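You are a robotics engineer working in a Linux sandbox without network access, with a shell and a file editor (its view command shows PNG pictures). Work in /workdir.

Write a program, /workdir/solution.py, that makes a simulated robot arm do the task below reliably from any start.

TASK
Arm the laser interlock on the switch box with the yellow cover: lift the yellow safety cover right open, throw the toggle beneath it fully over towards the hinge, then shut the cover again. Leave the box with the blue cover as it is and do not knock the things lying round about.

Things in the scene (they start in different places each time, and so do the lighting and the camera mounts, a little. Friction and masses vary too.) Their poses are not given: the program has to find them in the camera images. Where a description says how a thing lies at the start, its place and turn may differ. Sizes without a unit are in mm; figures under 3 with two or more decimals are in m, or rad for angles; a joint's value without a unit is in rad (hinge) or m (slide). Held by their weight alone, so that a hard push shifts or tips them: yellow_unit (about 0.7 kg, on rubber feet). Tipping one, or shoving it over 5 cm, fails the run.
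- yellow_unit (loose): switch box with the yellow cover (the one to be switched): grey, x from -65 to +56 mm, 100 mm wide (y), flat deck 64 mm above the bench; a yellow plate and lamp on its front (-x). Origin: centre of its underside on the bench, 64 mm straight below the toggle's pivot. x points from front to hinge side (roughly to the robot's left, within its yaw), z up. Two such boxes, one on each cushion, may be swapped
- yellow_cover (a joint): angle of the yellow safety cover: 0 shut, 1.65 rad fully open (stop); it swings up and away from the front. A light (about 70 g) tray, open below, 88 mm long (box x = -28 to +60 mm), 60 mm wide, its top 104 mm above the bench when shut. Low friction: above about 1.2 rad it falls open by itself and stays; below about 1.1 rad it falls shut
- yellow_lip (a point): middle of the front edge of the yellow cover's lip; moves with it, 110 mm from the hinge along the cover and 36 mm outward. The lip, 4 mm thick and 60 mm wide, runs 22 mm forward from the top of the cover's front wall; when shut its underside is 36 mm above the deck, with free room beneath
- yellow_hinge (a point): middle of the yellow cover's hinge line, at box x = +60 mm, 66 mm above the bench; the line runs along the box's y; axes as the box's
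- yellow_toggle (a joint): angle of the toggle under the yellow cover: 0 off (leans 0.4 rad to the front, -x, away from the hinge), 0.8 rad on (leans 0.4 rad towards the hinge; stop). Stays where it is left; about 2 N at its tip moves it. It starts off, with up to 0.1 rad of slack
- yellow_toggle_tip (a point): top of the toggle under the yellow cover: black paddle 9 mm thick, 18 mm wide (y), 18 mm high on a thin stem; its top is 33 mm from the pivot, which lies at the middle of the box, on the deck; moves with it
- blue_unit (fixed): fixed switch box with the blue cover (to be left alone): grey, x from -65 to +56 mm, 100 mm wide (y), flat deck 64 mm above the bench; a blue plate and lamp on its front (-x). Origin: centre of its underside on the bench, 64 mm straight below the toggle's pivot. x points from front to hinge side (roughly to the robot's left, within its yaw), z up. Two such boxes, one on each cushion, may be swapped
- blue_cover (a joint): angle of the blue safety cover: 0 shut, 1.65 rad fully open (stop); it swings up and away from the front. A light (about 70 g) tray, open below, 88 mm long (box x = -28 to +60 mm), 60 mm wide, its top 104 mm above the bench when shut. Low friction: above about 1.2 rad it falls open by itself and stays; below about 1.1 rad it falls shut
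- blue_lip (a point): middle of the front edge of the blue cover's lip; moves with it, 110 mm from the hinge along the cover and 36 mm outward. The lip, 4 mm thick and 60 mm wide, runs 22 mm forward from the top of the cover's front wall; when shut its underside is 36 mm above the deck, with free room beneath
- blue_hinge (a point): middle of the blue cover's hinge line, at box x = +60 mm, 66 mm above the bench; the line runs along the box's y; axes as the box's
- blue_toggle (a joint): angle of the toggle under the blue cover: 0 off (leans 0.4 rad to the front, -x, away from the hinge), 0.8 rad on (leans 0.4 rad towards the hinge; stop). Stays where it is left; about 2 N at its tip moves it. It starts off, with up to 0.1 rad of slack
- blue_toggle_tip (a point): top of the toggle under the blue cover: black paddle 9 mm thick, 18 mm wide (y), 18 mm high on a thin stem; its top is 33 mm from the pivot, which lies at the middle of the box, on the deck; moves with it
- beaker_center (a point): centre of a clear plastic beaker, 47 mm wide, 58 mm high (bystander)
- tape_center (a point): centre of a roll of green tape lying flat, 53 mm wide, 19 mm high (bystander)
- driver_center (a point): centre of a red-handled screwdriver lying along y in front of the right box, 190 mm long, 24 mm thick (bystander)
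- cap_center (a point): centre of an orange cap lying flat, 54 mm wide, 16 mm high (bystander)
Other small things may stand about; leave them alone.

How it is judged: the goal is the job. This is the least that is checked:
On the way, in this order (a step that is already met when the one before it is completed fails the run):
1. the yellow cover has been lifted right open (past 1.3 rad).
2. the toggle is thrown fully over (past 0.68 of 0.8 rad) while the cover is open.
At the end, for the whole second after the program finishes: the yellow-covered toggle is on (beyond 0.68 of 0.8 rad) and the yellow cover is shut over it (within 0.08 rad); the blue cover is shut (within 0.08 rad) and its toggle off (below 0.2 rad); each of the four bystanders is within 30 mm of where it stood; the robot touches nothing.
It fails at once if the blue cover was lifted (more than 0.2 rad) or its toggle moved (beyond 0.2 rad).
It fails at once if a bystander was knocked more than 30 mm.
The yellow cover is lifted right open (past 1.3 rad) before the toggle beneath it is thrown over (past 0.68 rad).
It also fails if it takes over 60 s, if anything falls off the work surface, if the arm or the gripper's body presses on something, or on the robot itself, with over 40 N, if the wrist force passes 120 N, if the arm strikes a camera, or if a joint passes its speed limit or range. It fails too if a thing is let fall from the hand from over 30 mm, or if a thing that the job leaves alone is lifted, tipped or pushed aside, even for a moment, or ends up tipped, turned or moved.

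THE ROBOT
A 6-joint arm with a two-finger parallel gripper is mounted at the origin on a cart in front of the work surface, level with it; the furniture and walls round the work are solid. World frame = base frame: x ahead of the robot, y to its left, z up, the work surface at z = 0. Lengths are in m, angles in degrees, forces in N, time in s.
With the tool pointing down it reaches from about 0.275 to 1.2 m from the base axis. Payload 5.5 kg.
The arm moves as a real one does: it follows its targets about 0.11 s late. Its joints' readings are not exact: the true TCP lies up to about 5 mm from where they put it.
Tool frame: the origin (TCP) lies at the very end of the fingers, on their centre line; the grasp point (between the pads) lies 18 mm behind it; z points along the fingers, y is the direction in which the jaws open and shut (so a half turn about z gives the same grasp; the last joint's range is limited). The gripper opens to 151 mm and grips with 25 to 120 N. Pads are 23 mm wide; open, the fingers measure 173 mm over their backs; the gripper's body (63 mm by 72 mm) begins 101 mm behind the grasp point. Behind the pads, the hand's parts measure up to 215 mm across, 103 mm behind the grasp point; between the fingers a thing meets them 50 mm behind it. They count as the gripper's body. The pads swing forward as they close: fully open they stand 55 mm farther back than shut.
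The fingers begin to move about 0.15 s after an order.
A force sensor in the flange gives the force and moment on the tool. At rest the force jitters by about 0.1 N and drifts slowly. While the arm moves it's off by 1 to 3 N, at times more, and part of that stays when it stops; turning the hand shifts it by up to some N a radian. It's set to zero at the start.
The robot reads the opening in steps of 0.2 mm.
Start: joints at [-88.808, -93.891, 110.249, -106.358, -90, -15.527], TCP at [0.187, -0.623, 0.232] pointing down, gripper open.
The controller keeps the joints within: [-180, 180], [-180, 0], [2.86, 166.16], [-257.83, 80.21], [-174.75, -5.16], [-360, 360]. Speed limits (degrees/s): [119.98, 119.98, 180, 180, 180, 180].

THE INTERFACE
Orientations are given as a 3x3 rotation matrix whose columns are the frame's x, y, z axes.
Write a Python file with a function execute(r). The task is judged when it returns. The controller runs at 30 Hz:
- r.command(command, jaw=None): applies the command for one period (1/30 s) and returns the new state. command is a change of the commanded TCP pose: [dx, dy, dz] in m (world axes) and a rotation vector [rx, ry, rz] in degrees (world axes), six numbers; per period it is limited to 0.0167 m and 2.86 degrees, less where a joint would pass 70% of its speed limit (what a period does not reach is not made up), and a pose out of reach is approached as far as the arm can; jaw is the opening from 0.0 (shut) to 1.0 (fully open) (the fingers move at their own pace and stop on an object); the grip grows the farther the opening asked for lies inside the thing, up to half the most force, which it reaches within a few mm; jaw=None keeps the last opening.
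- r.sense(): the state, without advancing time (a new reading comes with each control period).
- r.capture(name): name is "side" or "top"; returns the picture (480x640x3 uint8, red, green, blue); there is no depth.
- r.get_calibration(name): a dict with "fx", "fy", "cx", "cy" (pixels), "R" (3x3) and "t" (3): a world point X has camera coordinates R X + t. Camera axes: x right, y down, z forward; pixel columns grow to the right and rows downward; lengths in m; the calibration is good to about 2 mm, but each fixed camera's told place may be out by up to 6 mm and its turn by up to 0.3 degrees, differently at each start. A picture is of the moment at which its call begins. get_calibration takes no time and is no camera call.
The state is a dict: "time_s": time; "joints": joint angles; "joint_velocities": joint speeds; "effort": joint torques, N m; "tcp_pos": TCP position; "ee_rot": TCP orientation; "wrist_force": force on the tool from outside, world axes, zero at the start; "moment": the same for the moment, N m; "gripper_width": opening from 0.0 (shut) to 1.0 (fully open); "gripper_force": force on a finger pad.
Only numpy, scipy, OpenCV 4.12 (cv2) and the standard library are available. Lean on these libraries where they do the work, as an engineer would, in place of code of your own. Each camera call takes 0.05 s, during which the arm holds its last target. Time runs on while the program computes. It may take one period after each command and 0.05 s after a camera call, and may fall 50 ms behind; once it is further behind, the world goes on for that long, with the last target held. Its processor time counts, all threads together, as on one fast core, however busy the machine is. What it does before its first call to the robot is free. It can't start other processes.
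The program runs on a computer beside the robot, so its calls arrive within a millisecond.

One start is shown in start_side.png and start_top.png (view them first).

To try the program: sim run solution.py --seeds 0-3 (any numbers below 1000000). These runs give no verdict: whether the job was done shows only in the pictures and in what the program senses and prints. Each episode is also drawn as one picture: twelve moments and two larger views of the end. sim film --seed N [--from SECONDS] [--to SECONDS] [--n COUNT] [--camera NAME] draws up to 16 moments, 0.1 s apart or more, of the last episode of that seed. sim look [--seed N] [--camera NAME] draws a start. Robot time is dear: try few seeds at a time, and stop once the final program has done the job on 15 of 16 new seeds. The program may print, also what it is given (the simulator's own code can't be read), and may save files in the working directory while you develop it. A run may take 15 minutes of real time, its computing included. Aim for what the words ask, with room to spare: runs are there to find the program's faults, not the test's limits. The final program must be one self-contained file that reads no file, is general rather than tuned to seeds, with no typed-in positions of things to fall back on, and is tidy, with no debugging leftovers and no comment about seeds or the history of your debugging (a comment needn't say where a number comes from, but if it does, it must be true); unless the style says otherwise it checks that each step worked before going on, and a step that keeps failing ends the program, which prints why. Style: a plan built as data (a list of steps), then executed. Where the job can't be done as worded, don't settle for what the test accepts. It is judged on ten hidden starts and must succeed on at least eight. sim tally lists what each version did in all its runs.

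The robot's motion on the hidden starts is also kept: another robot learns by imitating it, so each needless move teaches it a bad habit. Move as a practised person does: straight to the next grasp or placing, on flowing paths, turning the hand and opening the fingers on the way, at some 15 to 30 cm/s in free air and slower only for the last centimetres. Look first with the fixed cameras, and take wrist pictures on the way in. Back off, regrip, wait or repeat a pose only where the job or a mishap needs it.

View /workdir/start_side.png

View /workdir/start_top.png

```bash
cd /workdir; ls -la; sim --help; sim run --help; sim look --help; sim film --help; nproc
```

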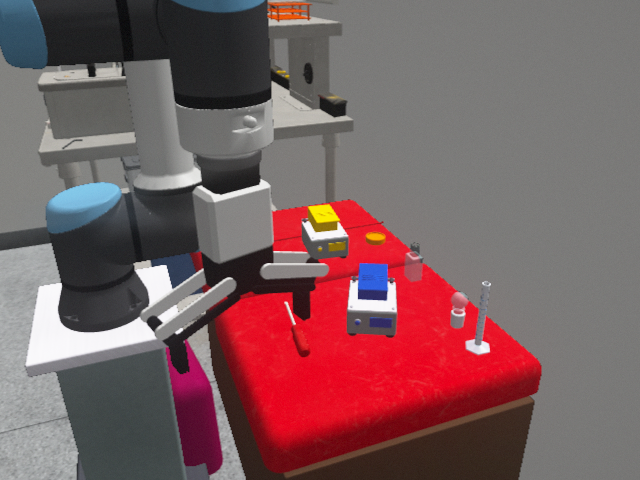

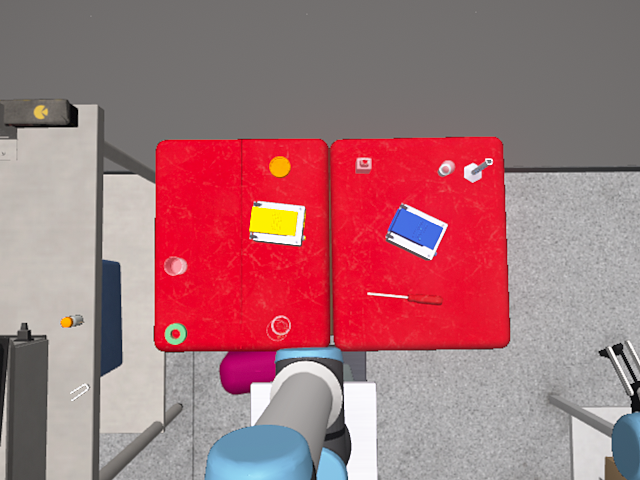

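```text
total 836
drwxr-xr-x  3 agent agent   4096 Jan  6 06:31 .
drwxr-xr-x 23 root  root    4096 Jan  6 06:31 ..
drwxr-xr-x  2 agent agent   4096 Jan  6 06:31 pics
-rw-r--r--  1 agent agent 444704 Jan  1  1970 start_side.png
-rw-r--r--  1 agent agent 393372 Jan  1  1970 start_top.png
usage: sim [-h] {run,look,film,tally} ...

positional arguments:
  {run,look,film,tally}

options:
  -h, --help            show this help message and exit
usage: sim run [-h] [--seeds SEEDS] [--film] program

positional arguments:
  program

options:
  -h, --help     show this help message and exit
  --seeds SEEDS
  --film
usage: sim look [-h] [--seed SEED] [--camera CAMERA]

options:
  -h, --help       show this help message and exit
  --seed SEED
  --camera CAMERA
usage: sim film [-h] [--seed SEED] [--from START] [--to STOP] [--n N]
                [--camera CAMERA]

options:
  -h, --help       show this help message and exit
  --seed SEED
  --from START
  --to STOP
  --n N
  --camera CAMERA
4
```

```bash
cd /workdir; cat > probe.py <<'E'
import numpy as np, cv2, pickle, os, time
def execute(r):
    d={n:(r.capture(n), r.get_calibration(n)) for n in ("top","side")}
    d['s']=r.sense()
    k=len([f for f in os.listdir('data')])
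    pickle.dump(d,open('data/p%d_%d.pkl'%(k,os.getpid()),'wb'))
    print(d['top'][1],d['side'][1],d['s'])
E
mkdir -p data; sim run probe.py --seeds 0-1; ls data pics; sim look --seed 2; sim look --seed 3 --camera top; sim tally
```

```text
seed 0: ran (1.4 s)
  peaks (forces smoothed over 0.04 s; joint_speed as a share of its limit): {'wrist_N': 0.03, 'joint_speed': 0.0}
  printed:
    {'fx': 552.7662773165754, 'fy': 552.7662773165754, 'cx': 318.9416448813867, 'cy': 241.13548232334625, 'R': array([[ 0.00268975, -0.99999531,  0.00146449],
           [-0.99850768, -0.00276562, -0.05454149],
           [ 0.05454528, -0.0013156 , -0.99851043]]), 't': array([-0.01547138,  0.52359797,  1.37415132])} {'fx': 550.0787038469465, 'fy': 550.0787038469465, 'cx': 317.08883020765694, 'cy': 238.7734584485452, 'R': array([[ 0.92197708, -0.38665453, -0.0213666 ],
           [-0.18515843, -0.39170577, -0.90126741],
           [ 0.3401097 ,  0.83490411, -0.43273609]]), 't': array([-0.47697143,  0.15723065,  1.21173665])} {'time_s': 0.1, 'joints': array([ -88.8082426 ,  -93.89069059,  110.24853352, -106.35826054,
            -89.99999651,  -15.527044  ]), 'joint_velocities': array([ 0.04032526, -0.07672239,  0.09572736,  0.0826547 ,  0.00901045,
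            0.07486231]), 'effort': array([ 1.64343833e-02, -4.04281392e+01, -4.71728298e+01, -4.52122318e+00,
            2.38208264e-02,  8.39931036e-03]), 'tcp_pos': array([ 0.18698845, -0.62254123,  0.23201221]), 'ee_rot': array([[ 2.87674810e-01, -9.57728147e-01,  2.12562477e-07],
           [-9.57728147e-01, -2.87674810e-01, -7.28587025e-06],
           [ 7.03903188e-06,  1.89238427e-06, -1.00000000e+00]]), 'wrist_force': array([-0.00138019, -0.11042318,  0.04244617]), 'moment': array([-0.00462542, -0.0048253 , -0.00383409]), 'gripper_force': 0.0, 'gripper_width': 0.9994827586206897}
seed 1: ran (1.4 s)
  peaks (forces smoothed over 0.04 s; joint_speed as a share of its limit): {'wrist_N': 0.03, 'joint_speed': 0.0}
  printed:
    {'fx': 552.7662773165754, 'fy': 552.7662773165754, 'cx': 318.9416448813867, 'cy': 241.13548232334625, 'R': array([[-0.01931317, -0.9997958 ,  0.00594605],
           [-0.99936413,  0.01912586, -0.03009204],
           [ 0.02997217, -0.00652345, -0.99952945]]), 't': array([-0.02255707,  0.48984894,  1.38197676])} {'fx': 550.0787038469465, 'fy': 550.0787038469465, 'cx': 317.08883020765694, 'cy': 238.7734584485452, 'R': array([[ 0.92741177, -0.37391865, -0.00960462],
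           [-0.18111711, -0.42645269, -0.88619112],
           [ 0.32726747,  0.82360364, -0.46322031]]), 't': array([-0.48476188,  0.13356713,  1.2205214 ])} {'time_s': 0.1, 'joints': array([ -88.80861194,  -93.89069041,  110.24847723, -106.35779134,
            -90.00036033,  -15.5270353 ]), 'joint_velocities': array([ 0.09557392, -0.03333649,  0.2148264 ,  0.22719524,  0.03708792,
            0.04125205]), 'effort': array([-3.00988179e-03, -4.04131506e+01, -4.71731850e+01, -4.49866389e+00,
            5.35208750e-03,  1.55528946e-02]), 'tcp_pos': array([ 0.18698185, -0.62253977,  0.23201188]), 'ee_rot': array([[ 2.87668491e-01, -9.57730045e-01, -6.28594797e-06],
           [-9.57730045e-01, -2.87668491e-01, -2.09603411e-07],
           [-1.60752568e-06,  6.08053753e-06, -1.00000000e+00]]), 'wrist_force': array([ 0.17200277, -0.03532916,  0.0426915 ]), 'moment': array([ 0.00292856,  0.00898813, -0.00302842]), 'gripper_force': 0.0, 'gripper_width': 0.9994827586206897}
2 run
data:
p0_876.pkl
p1_877.pkl

pics:
picture: /workdir/pics/look_1.png
picture: /workdir/pics/look_2.png
version 1, probe.py: 2 runs, on seeds 0-1; peak wrist force 0 N, highest fall 0 mm, largest shift of a thing to be left alone 0 mm
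The program as it stands hasn't run.
```

View /workdir/pics/look_1.png

View /workdir/pics/look_2.png

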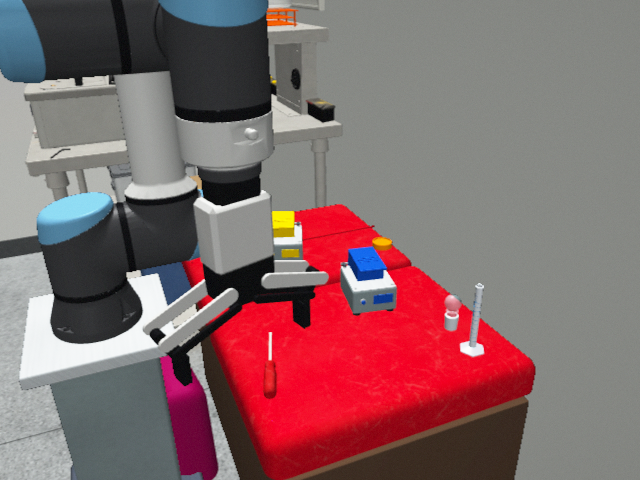

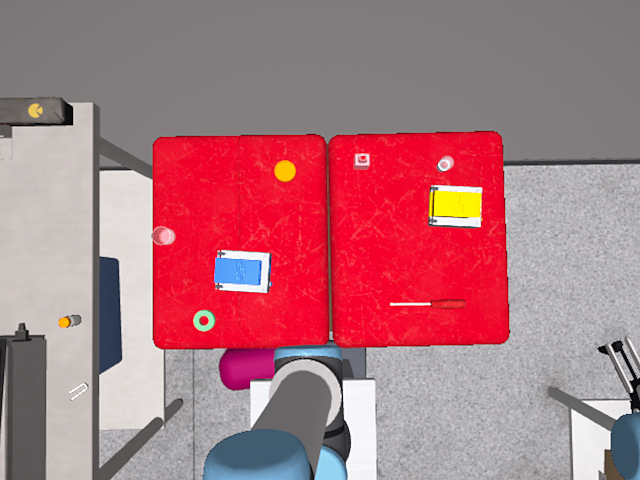

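```bash
cd /workdir; sed -i '/print(d/d' probe.py; sim run probe.py --seeds 2-11 >/dev/null; ls data; cat > mont.py <<'E'
import pickle,glob,cv2,numpy as np
fs=sorted(glob.glob('data/p*.pkl'),key=lambda f:int(f.split('/p')[1].split('_')[0]))
D=[pickle.load(open(f,'rb')) for f in fs]
T=[cv2.resize(d['top'][0][120:370,140:520],None,fx=1.3,fy=1.3) for d in D]
cv2.imwrite('m.png',np.vstack([np.hstack(T[i:i+3]) for i in range(0,12,3)])[...,::-1])
Z=[]
for d in D:
    im=d['top'][0]; h=cv2.cvtColor(im,cv2.COLOR_RGB2HSV)
    m=cv2.inRange(h,(24,120,120),(35,255,255)); m[:,:140]=0
    n,l,s,c=cv2.connectedComponentsWithStats(m); k=1+s[1:,4].argmax(); u,v=c[k].astype(int)
    Z.append(cv2.resize(im[v-40:v+40,u-40:u+40],None,fx=5,fy=5,interpolation=cv2.INTER_NEAREST))
cv2.imwrite('z.png',np.vstack([np.hstack(Z[i:i+4]) for i in range(0,12,4)])[...,::-1])
S=[cv2.resize(d['side'][0][170:400,200:540],None,fx=1.5,fy=1.5) for d in D]
cv2.imwrite('s.png',np.vstack([np.hstack(S[i:i+3]) for i in range(0,12,3)])[...,::-1])
E
python3 mont.py
```

View /workdir/m.png

View /workdir/z.png

View /workdir/s.png

```text
p0_876.pkl
p10_1007.pkl
p11_1010.pkl
p1_877.pkl
p2_943.pkl
p3_942.pkl
p4_947.pkl
p5_946.pkl
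p6_975.pkl
p7_978.pkl
p8_983.pkl
p9_981.pkl
```

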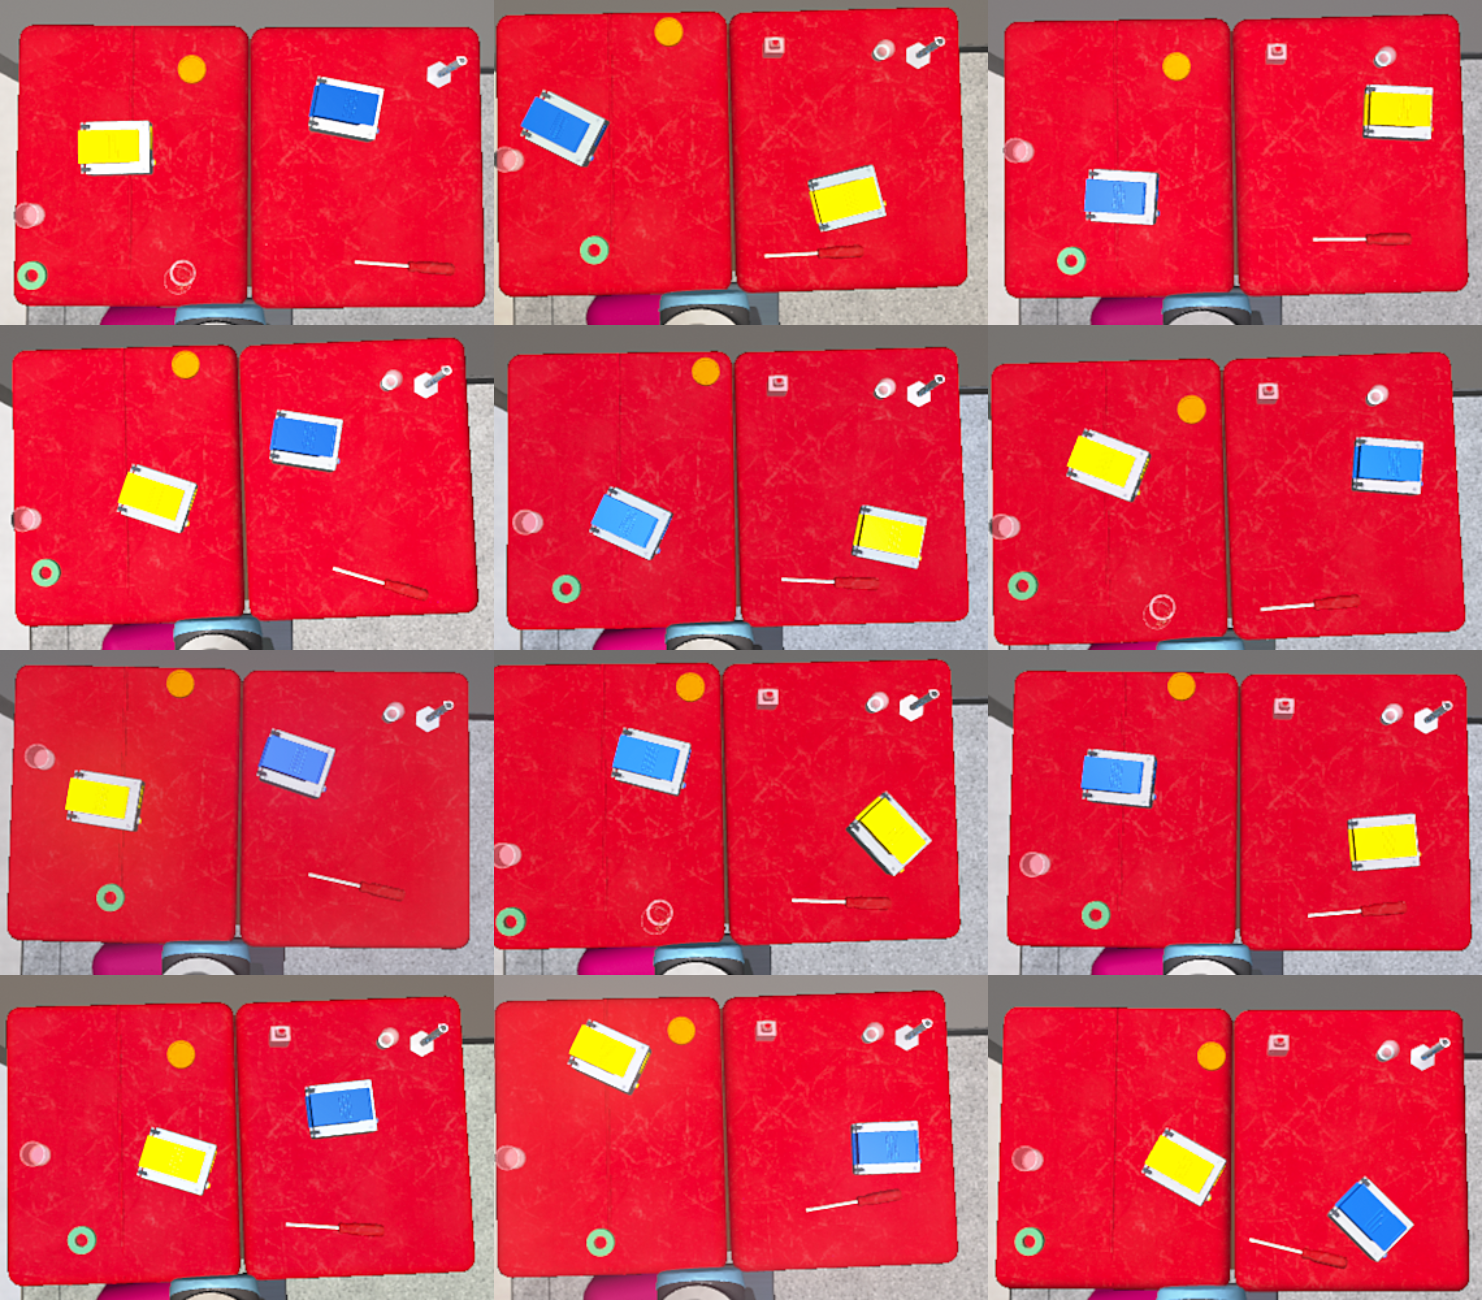

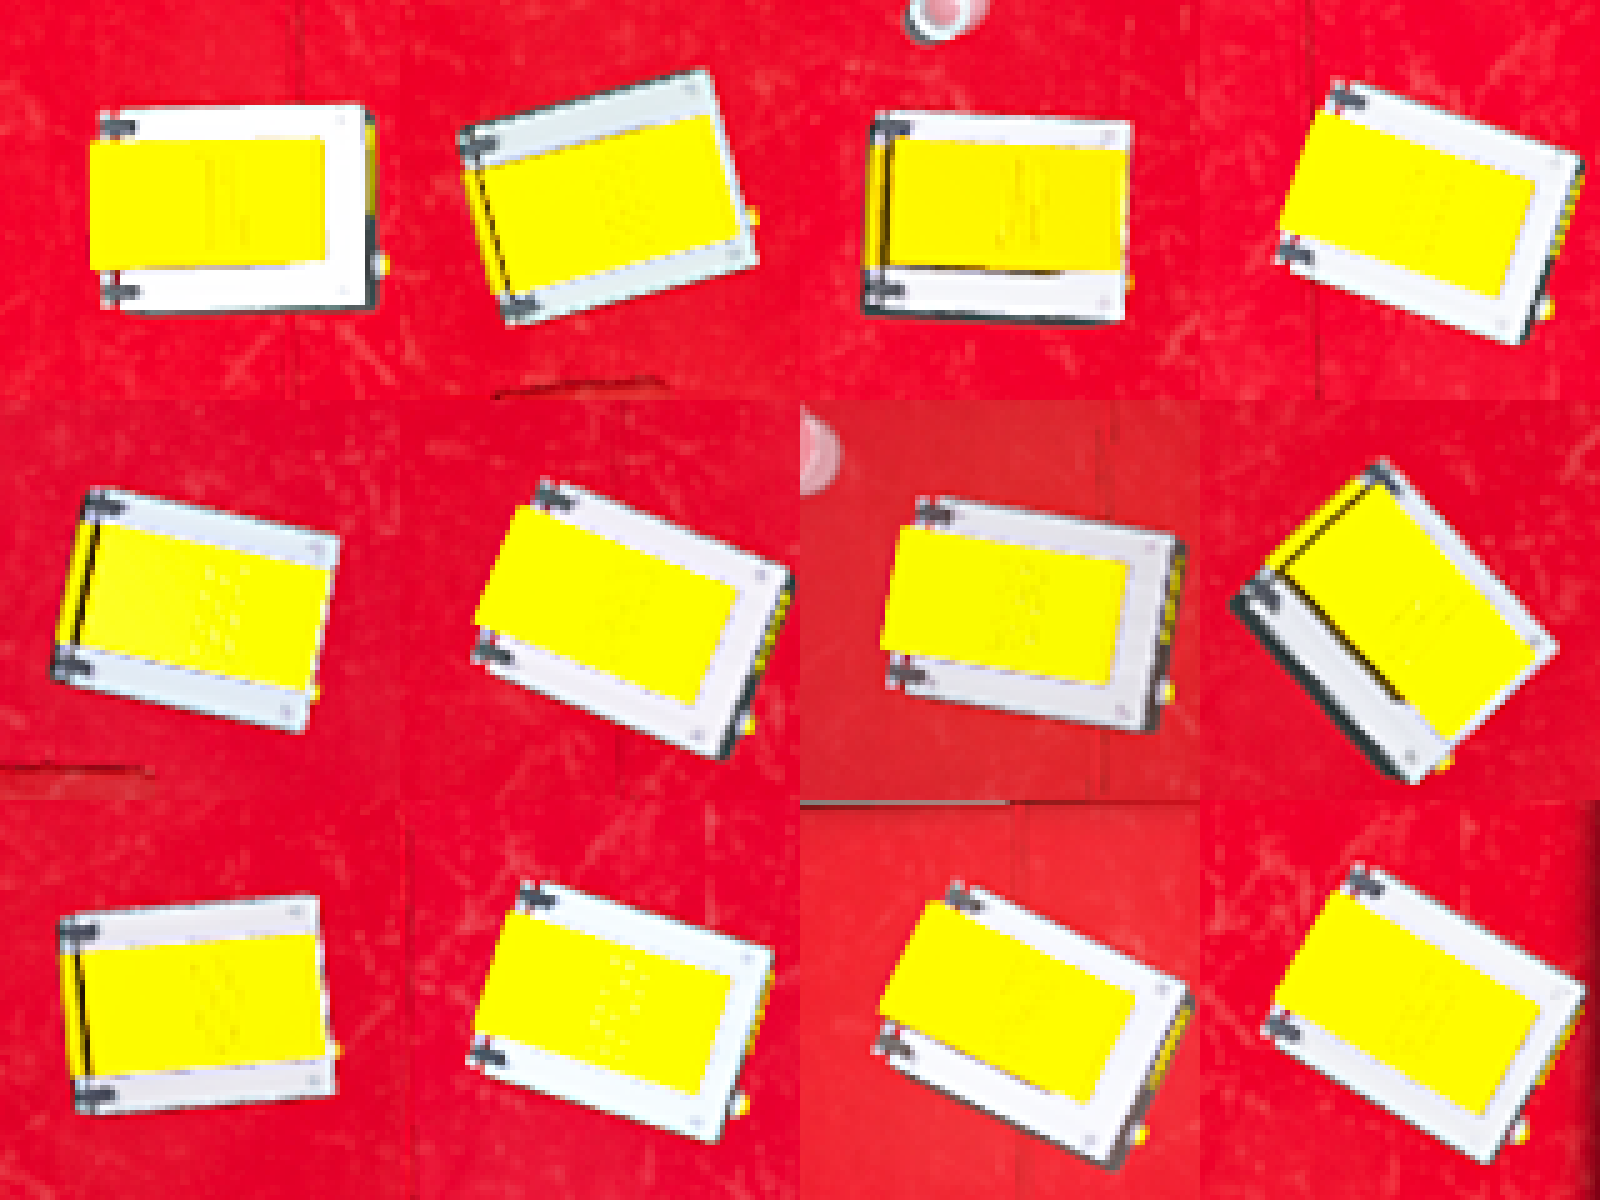

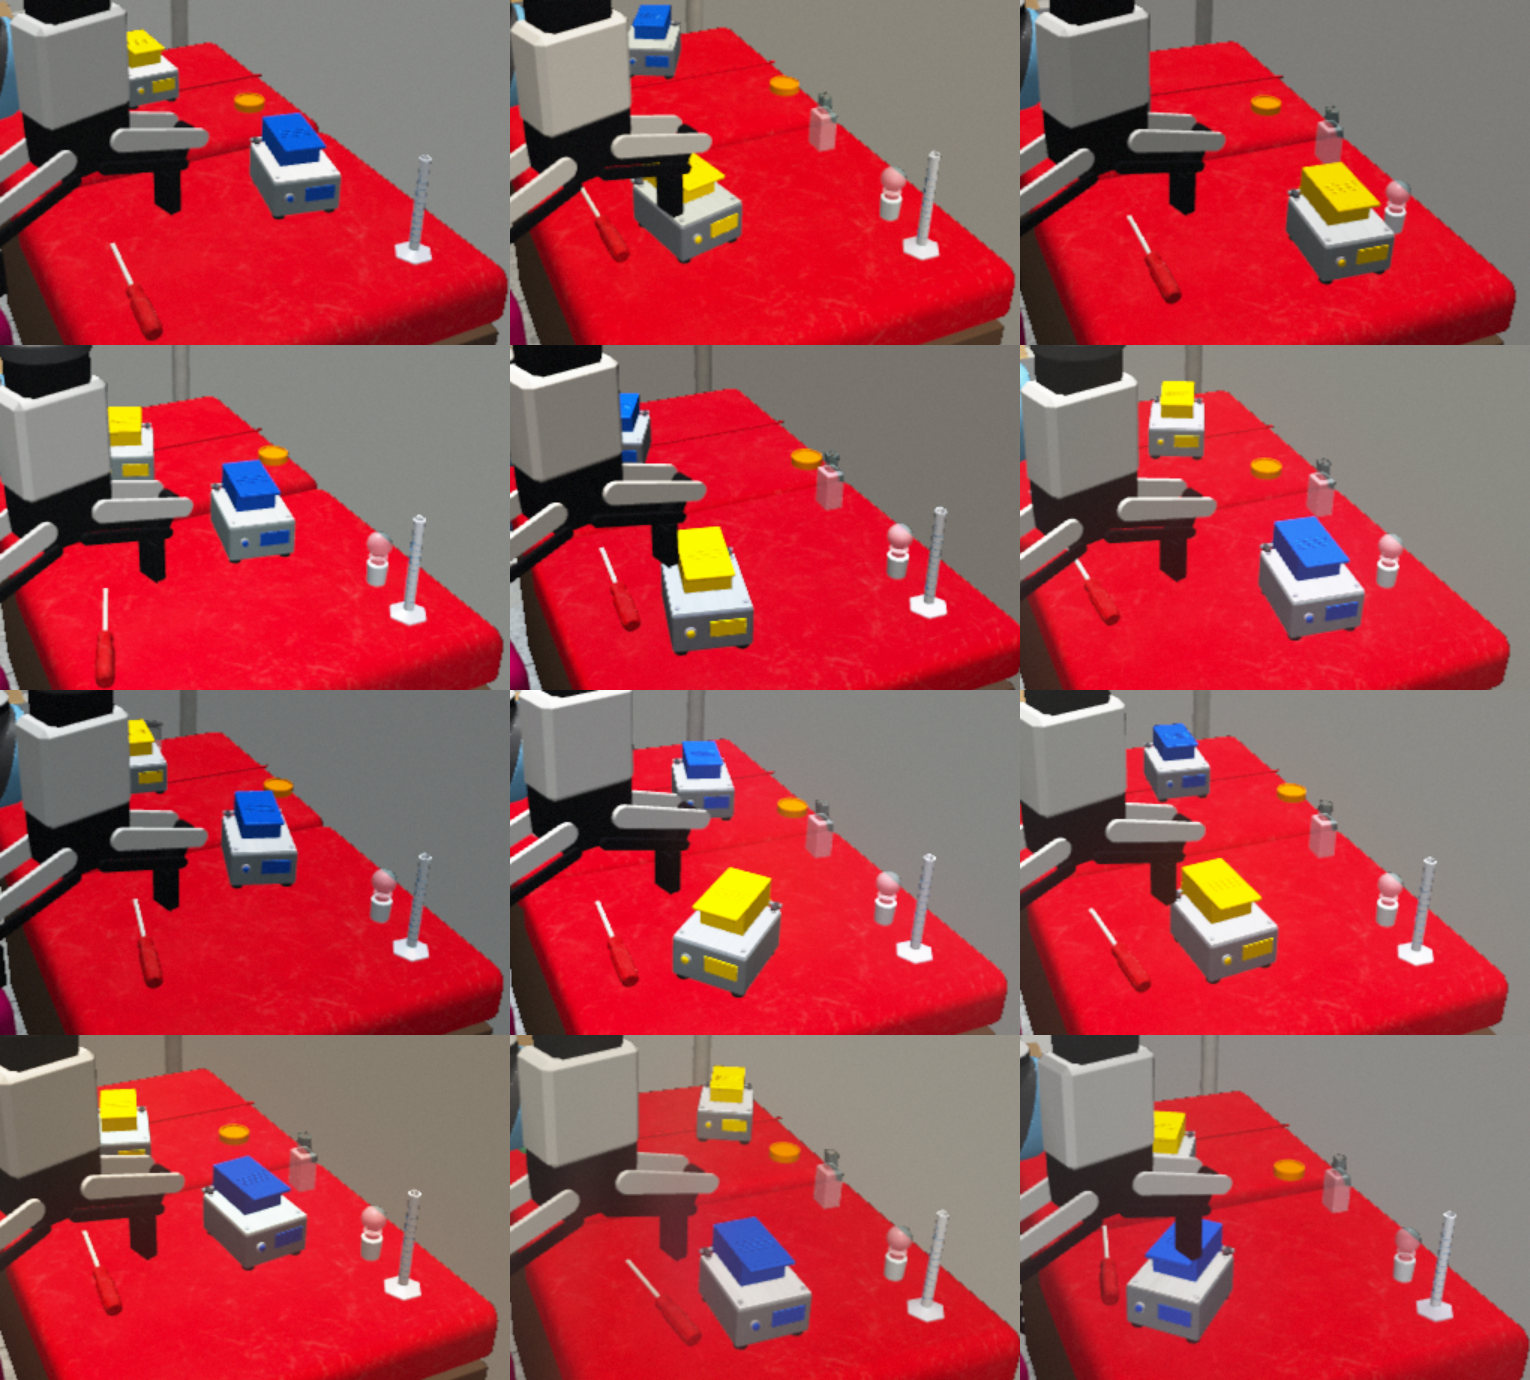

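```bash
cd /workdir; cat > per.py <<'E'
import numpy as np, cv2
from scipy.ndimage import map_coordinates
from scipy.optimize import least_squares
from scipy.spatial.transform import Rotation
def project(cal,P):
    c=np.asarray(P)@cal['R'].T+cal['t']
    return c[...,:2]/c[...,2:]*[cal['fx'],cal['fy']]+[cal['cx'],cal['cy']]
def unproject(cal,uv,z):
    uv=np.asarray(uv,float)
    d=np.concatenate([(uv-[cal['cx'],cal['cy']])/[cal['fx'],cal['fy']],np.ones(uv.shape[:-1]+(1,))],-1)@cal['R']
    C=-cal['R'].T@cal['t']
    return C+d*((z-C[2])/d[...,2:])
def sample(im,cal,P):
    uv=project(cal,P); return map_coordinates(im,[uv[...,1],uv[...,0]],order=1,mode='nearest')
def toW(b,P):
    return Rotation.from_euler('z',b[2]).apply(np.reshape(P,(-1,3))).reshape(np.shape(P))+[b[0],b[1],0]
def find(im,cal):
    m=cv2.inRange(cv2.cvtColor(im,cv2.COLOR_RGB2HSV),(23,130,130),(36,255,255))
    m=cv2.morphologyEx(m,cv2.MORPH_OPEN,np.ones((5,5),np.uint8))
    best=None
    for c in cv2.findContours(m,cv2.RETR_EXTERNAL,cv2.CHAIN_APPROX_NONE)[0]:
        P=unproject(cal,c[:,0],.104)[:,:2]
        ctr,(a,b),ang=cv2.minAreaRect(np.float32(P*1000))
        if a<b: a,b,ang=b,a,ang+90
        e=abs(a-110)+abs(b-60)
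        if best is None or e<best[0]: best=(e,np.array(ctr)/1000,a/1000,np.radians(ang%180),b)
    e,ctr,a,yaw,w=best
    o=ctr+(.050-a/2)*np.array([np.cos(yaw),np.sin(yaw)])
    f=im.astype(np.float32); Y=cv2.GaussianBlur(np.minimum(f[...,0],f[...,1])-f[...,2],(0,0),1.0)
    E=np.array([(x,s*.03,.104) for x in np.linspace(-.042,.045,20) for s in(-1,1)]+[(-.05,y,.104) for y in np.linspace(-.022,.022,12)])
    b0=np.r_[o,yaw]; lev=sample(Y,cal,toW(b0,np.array([[0.,0,.104]])))[0]
    s=least_squares(lambda b:sample(Y,cal,toW(b,E))/lev-.5,b0,x_scale=[.001,.001,.02],diff_step=1e-4)
    return s.x,b0,e,a,w,np.std(s.fun),s.fun.mean()
if __name__=='__main__':
    import pickle,glob
    Z=[]
    for f in sorted(glob.glob('data/p*.pkl')):
        d=pickle.load(open(f,'rb')); b,b0,*rest=find(*d['top'])
        print(f,np.round(b*[1000,1000,57.3],1),np.round((b-b0)*[1000,1000,57.3],1),np.round(rest,3))
        row=[]
        for n in('top','side'):
            im,cal=d[n]; c=project(cal,toW(b,np.array([0,0,.07]))).astype(int)
            z=cv2.resize(im[c[1]-40:c[1]+40,c[0]-40:c[0]+40],None,fx=4,fy=4,interpolation=cv2.INTER_CUBIC)
            for R in ([(-.05,-.03,.104),(.06,-.03,.104),(.06,.03,.104),(-.05,.03,.104)],[(-.065,-.05,.064),(.056,-.05,.064),(.056,.05,.064),(-.065,.05,.064)]):
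                cv2.polylines(z,[np.int32(((project(cal,toW(b,np.array(R)))-c+40.5)*4-.5)*16)],True,(0,200,0),1,cv2.LINE_AA,4)
            row.append(z)
        Z.append(np.hstack(row))
    cv2.imwrite('z.png',np.vstack([np.hstack(Z[i:i+3]) for i in range(0,12,3)])[...,::-1])
    d=pickle.load(open('data/p0_876.pkl','rb'))
    cal=d['side'][1]; print(-cal['R'].T@cal['t'])
    base=unproject(cal,[200+413/1.5,170+252/1.5],0.005); print(base)
    for h in (.12,.14,.16,.18): print(h,(project(cal,[base[0],base[1],h])-[200,170])*1.5)
E
python3 per.py
```

View /workdir/z.png

```text
data/p0_876.pkl [539.5 206.6  91.4] [ 1.  -0.9  1.3] [ 2.5000e+00  1.0900e-01  5.8905e+01  6.2000e-02 -5.4000e-02]
data/p10_1007.pkl [656.2 175.1  63.6] [0.5 0.4 0.5] [ 1.1550e+00  1.1100e-01  5.9678e+01  5.8000e-02 -5.5000e-02]
data/p11_1010.pkl [459.9  44.4  61.2] [ 0.1  0.5 -0.8] [ 2.8250e+00  1.1200e-01  5.9163e+01  5.8000e-02 -1.0000e-01]
data/p1_877.pkl [ 408.6 -251.1  102.9] [-0.4  0.  -0. ] [ 8.0300e-01  1.1000e-01  5.9396e+01  4.9000e-02 -6.1000e-02]
data/p2_943.pkl [ 583.7 -363.4   86.6] [-0.9 -0.4 -2.1] [ 4.2700e-01  1.1000e-01  5.9795e+01  6.9000e-02 -4.0000e-02]
data/p3_942.pkl [481.2 120.2  70.2] [ 0.2  0.3 -0.1] [ 1.065  0.11  58.94   0.064 -0.111]
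data/p4_947.pkl [ 403.5 -333.7   77.1] [-0.1 -0.7  0. ] [ 2.149  0.11  57.973  0.069 -0.117]
data/p5_946.pkl [568.1 176.6  67.2] [0.2 0.3 0.1] [ 0.268  0.11  59.925  0.069 -0.116]
data/p6_975.pkl [507.6 209.1  82.2] [ 0.1  0.2 -0.4] [ 1.3510e+00  1.1000e-01  5.8911e+01  5.3000e-02 -8.9000e-02]
data/p7_978.pkl [ 443.  -352.9   42.4] [-0.1 -0.3  0.8] [1.479e+00 1.110e-01 6.063e+01 7.000e-02 6.000e-03]
data/p8_983.pkl [ 448.6 -317.8   95.4] [ 0.  -0.1  0. ] [ 2.263  0.111 58.475  0.06  -0.096]
data/p9_981.pkl [465.   68.6  71.8] [ 0.   0.3 -0.1] [ 3.348  0.111 57.726  0.075 -0.133]
[ 0.05674591 -1.13451892  0.65587778]
[ 0.67567995 -0.42784934  0.005     ]
0.12 [422.47793734 176.33844865]
0.14 [424.22033553 162.42903515]
0.16 [425.99244528 148.2824368 ]
0.18 [427.79503309 133.89253467]
```

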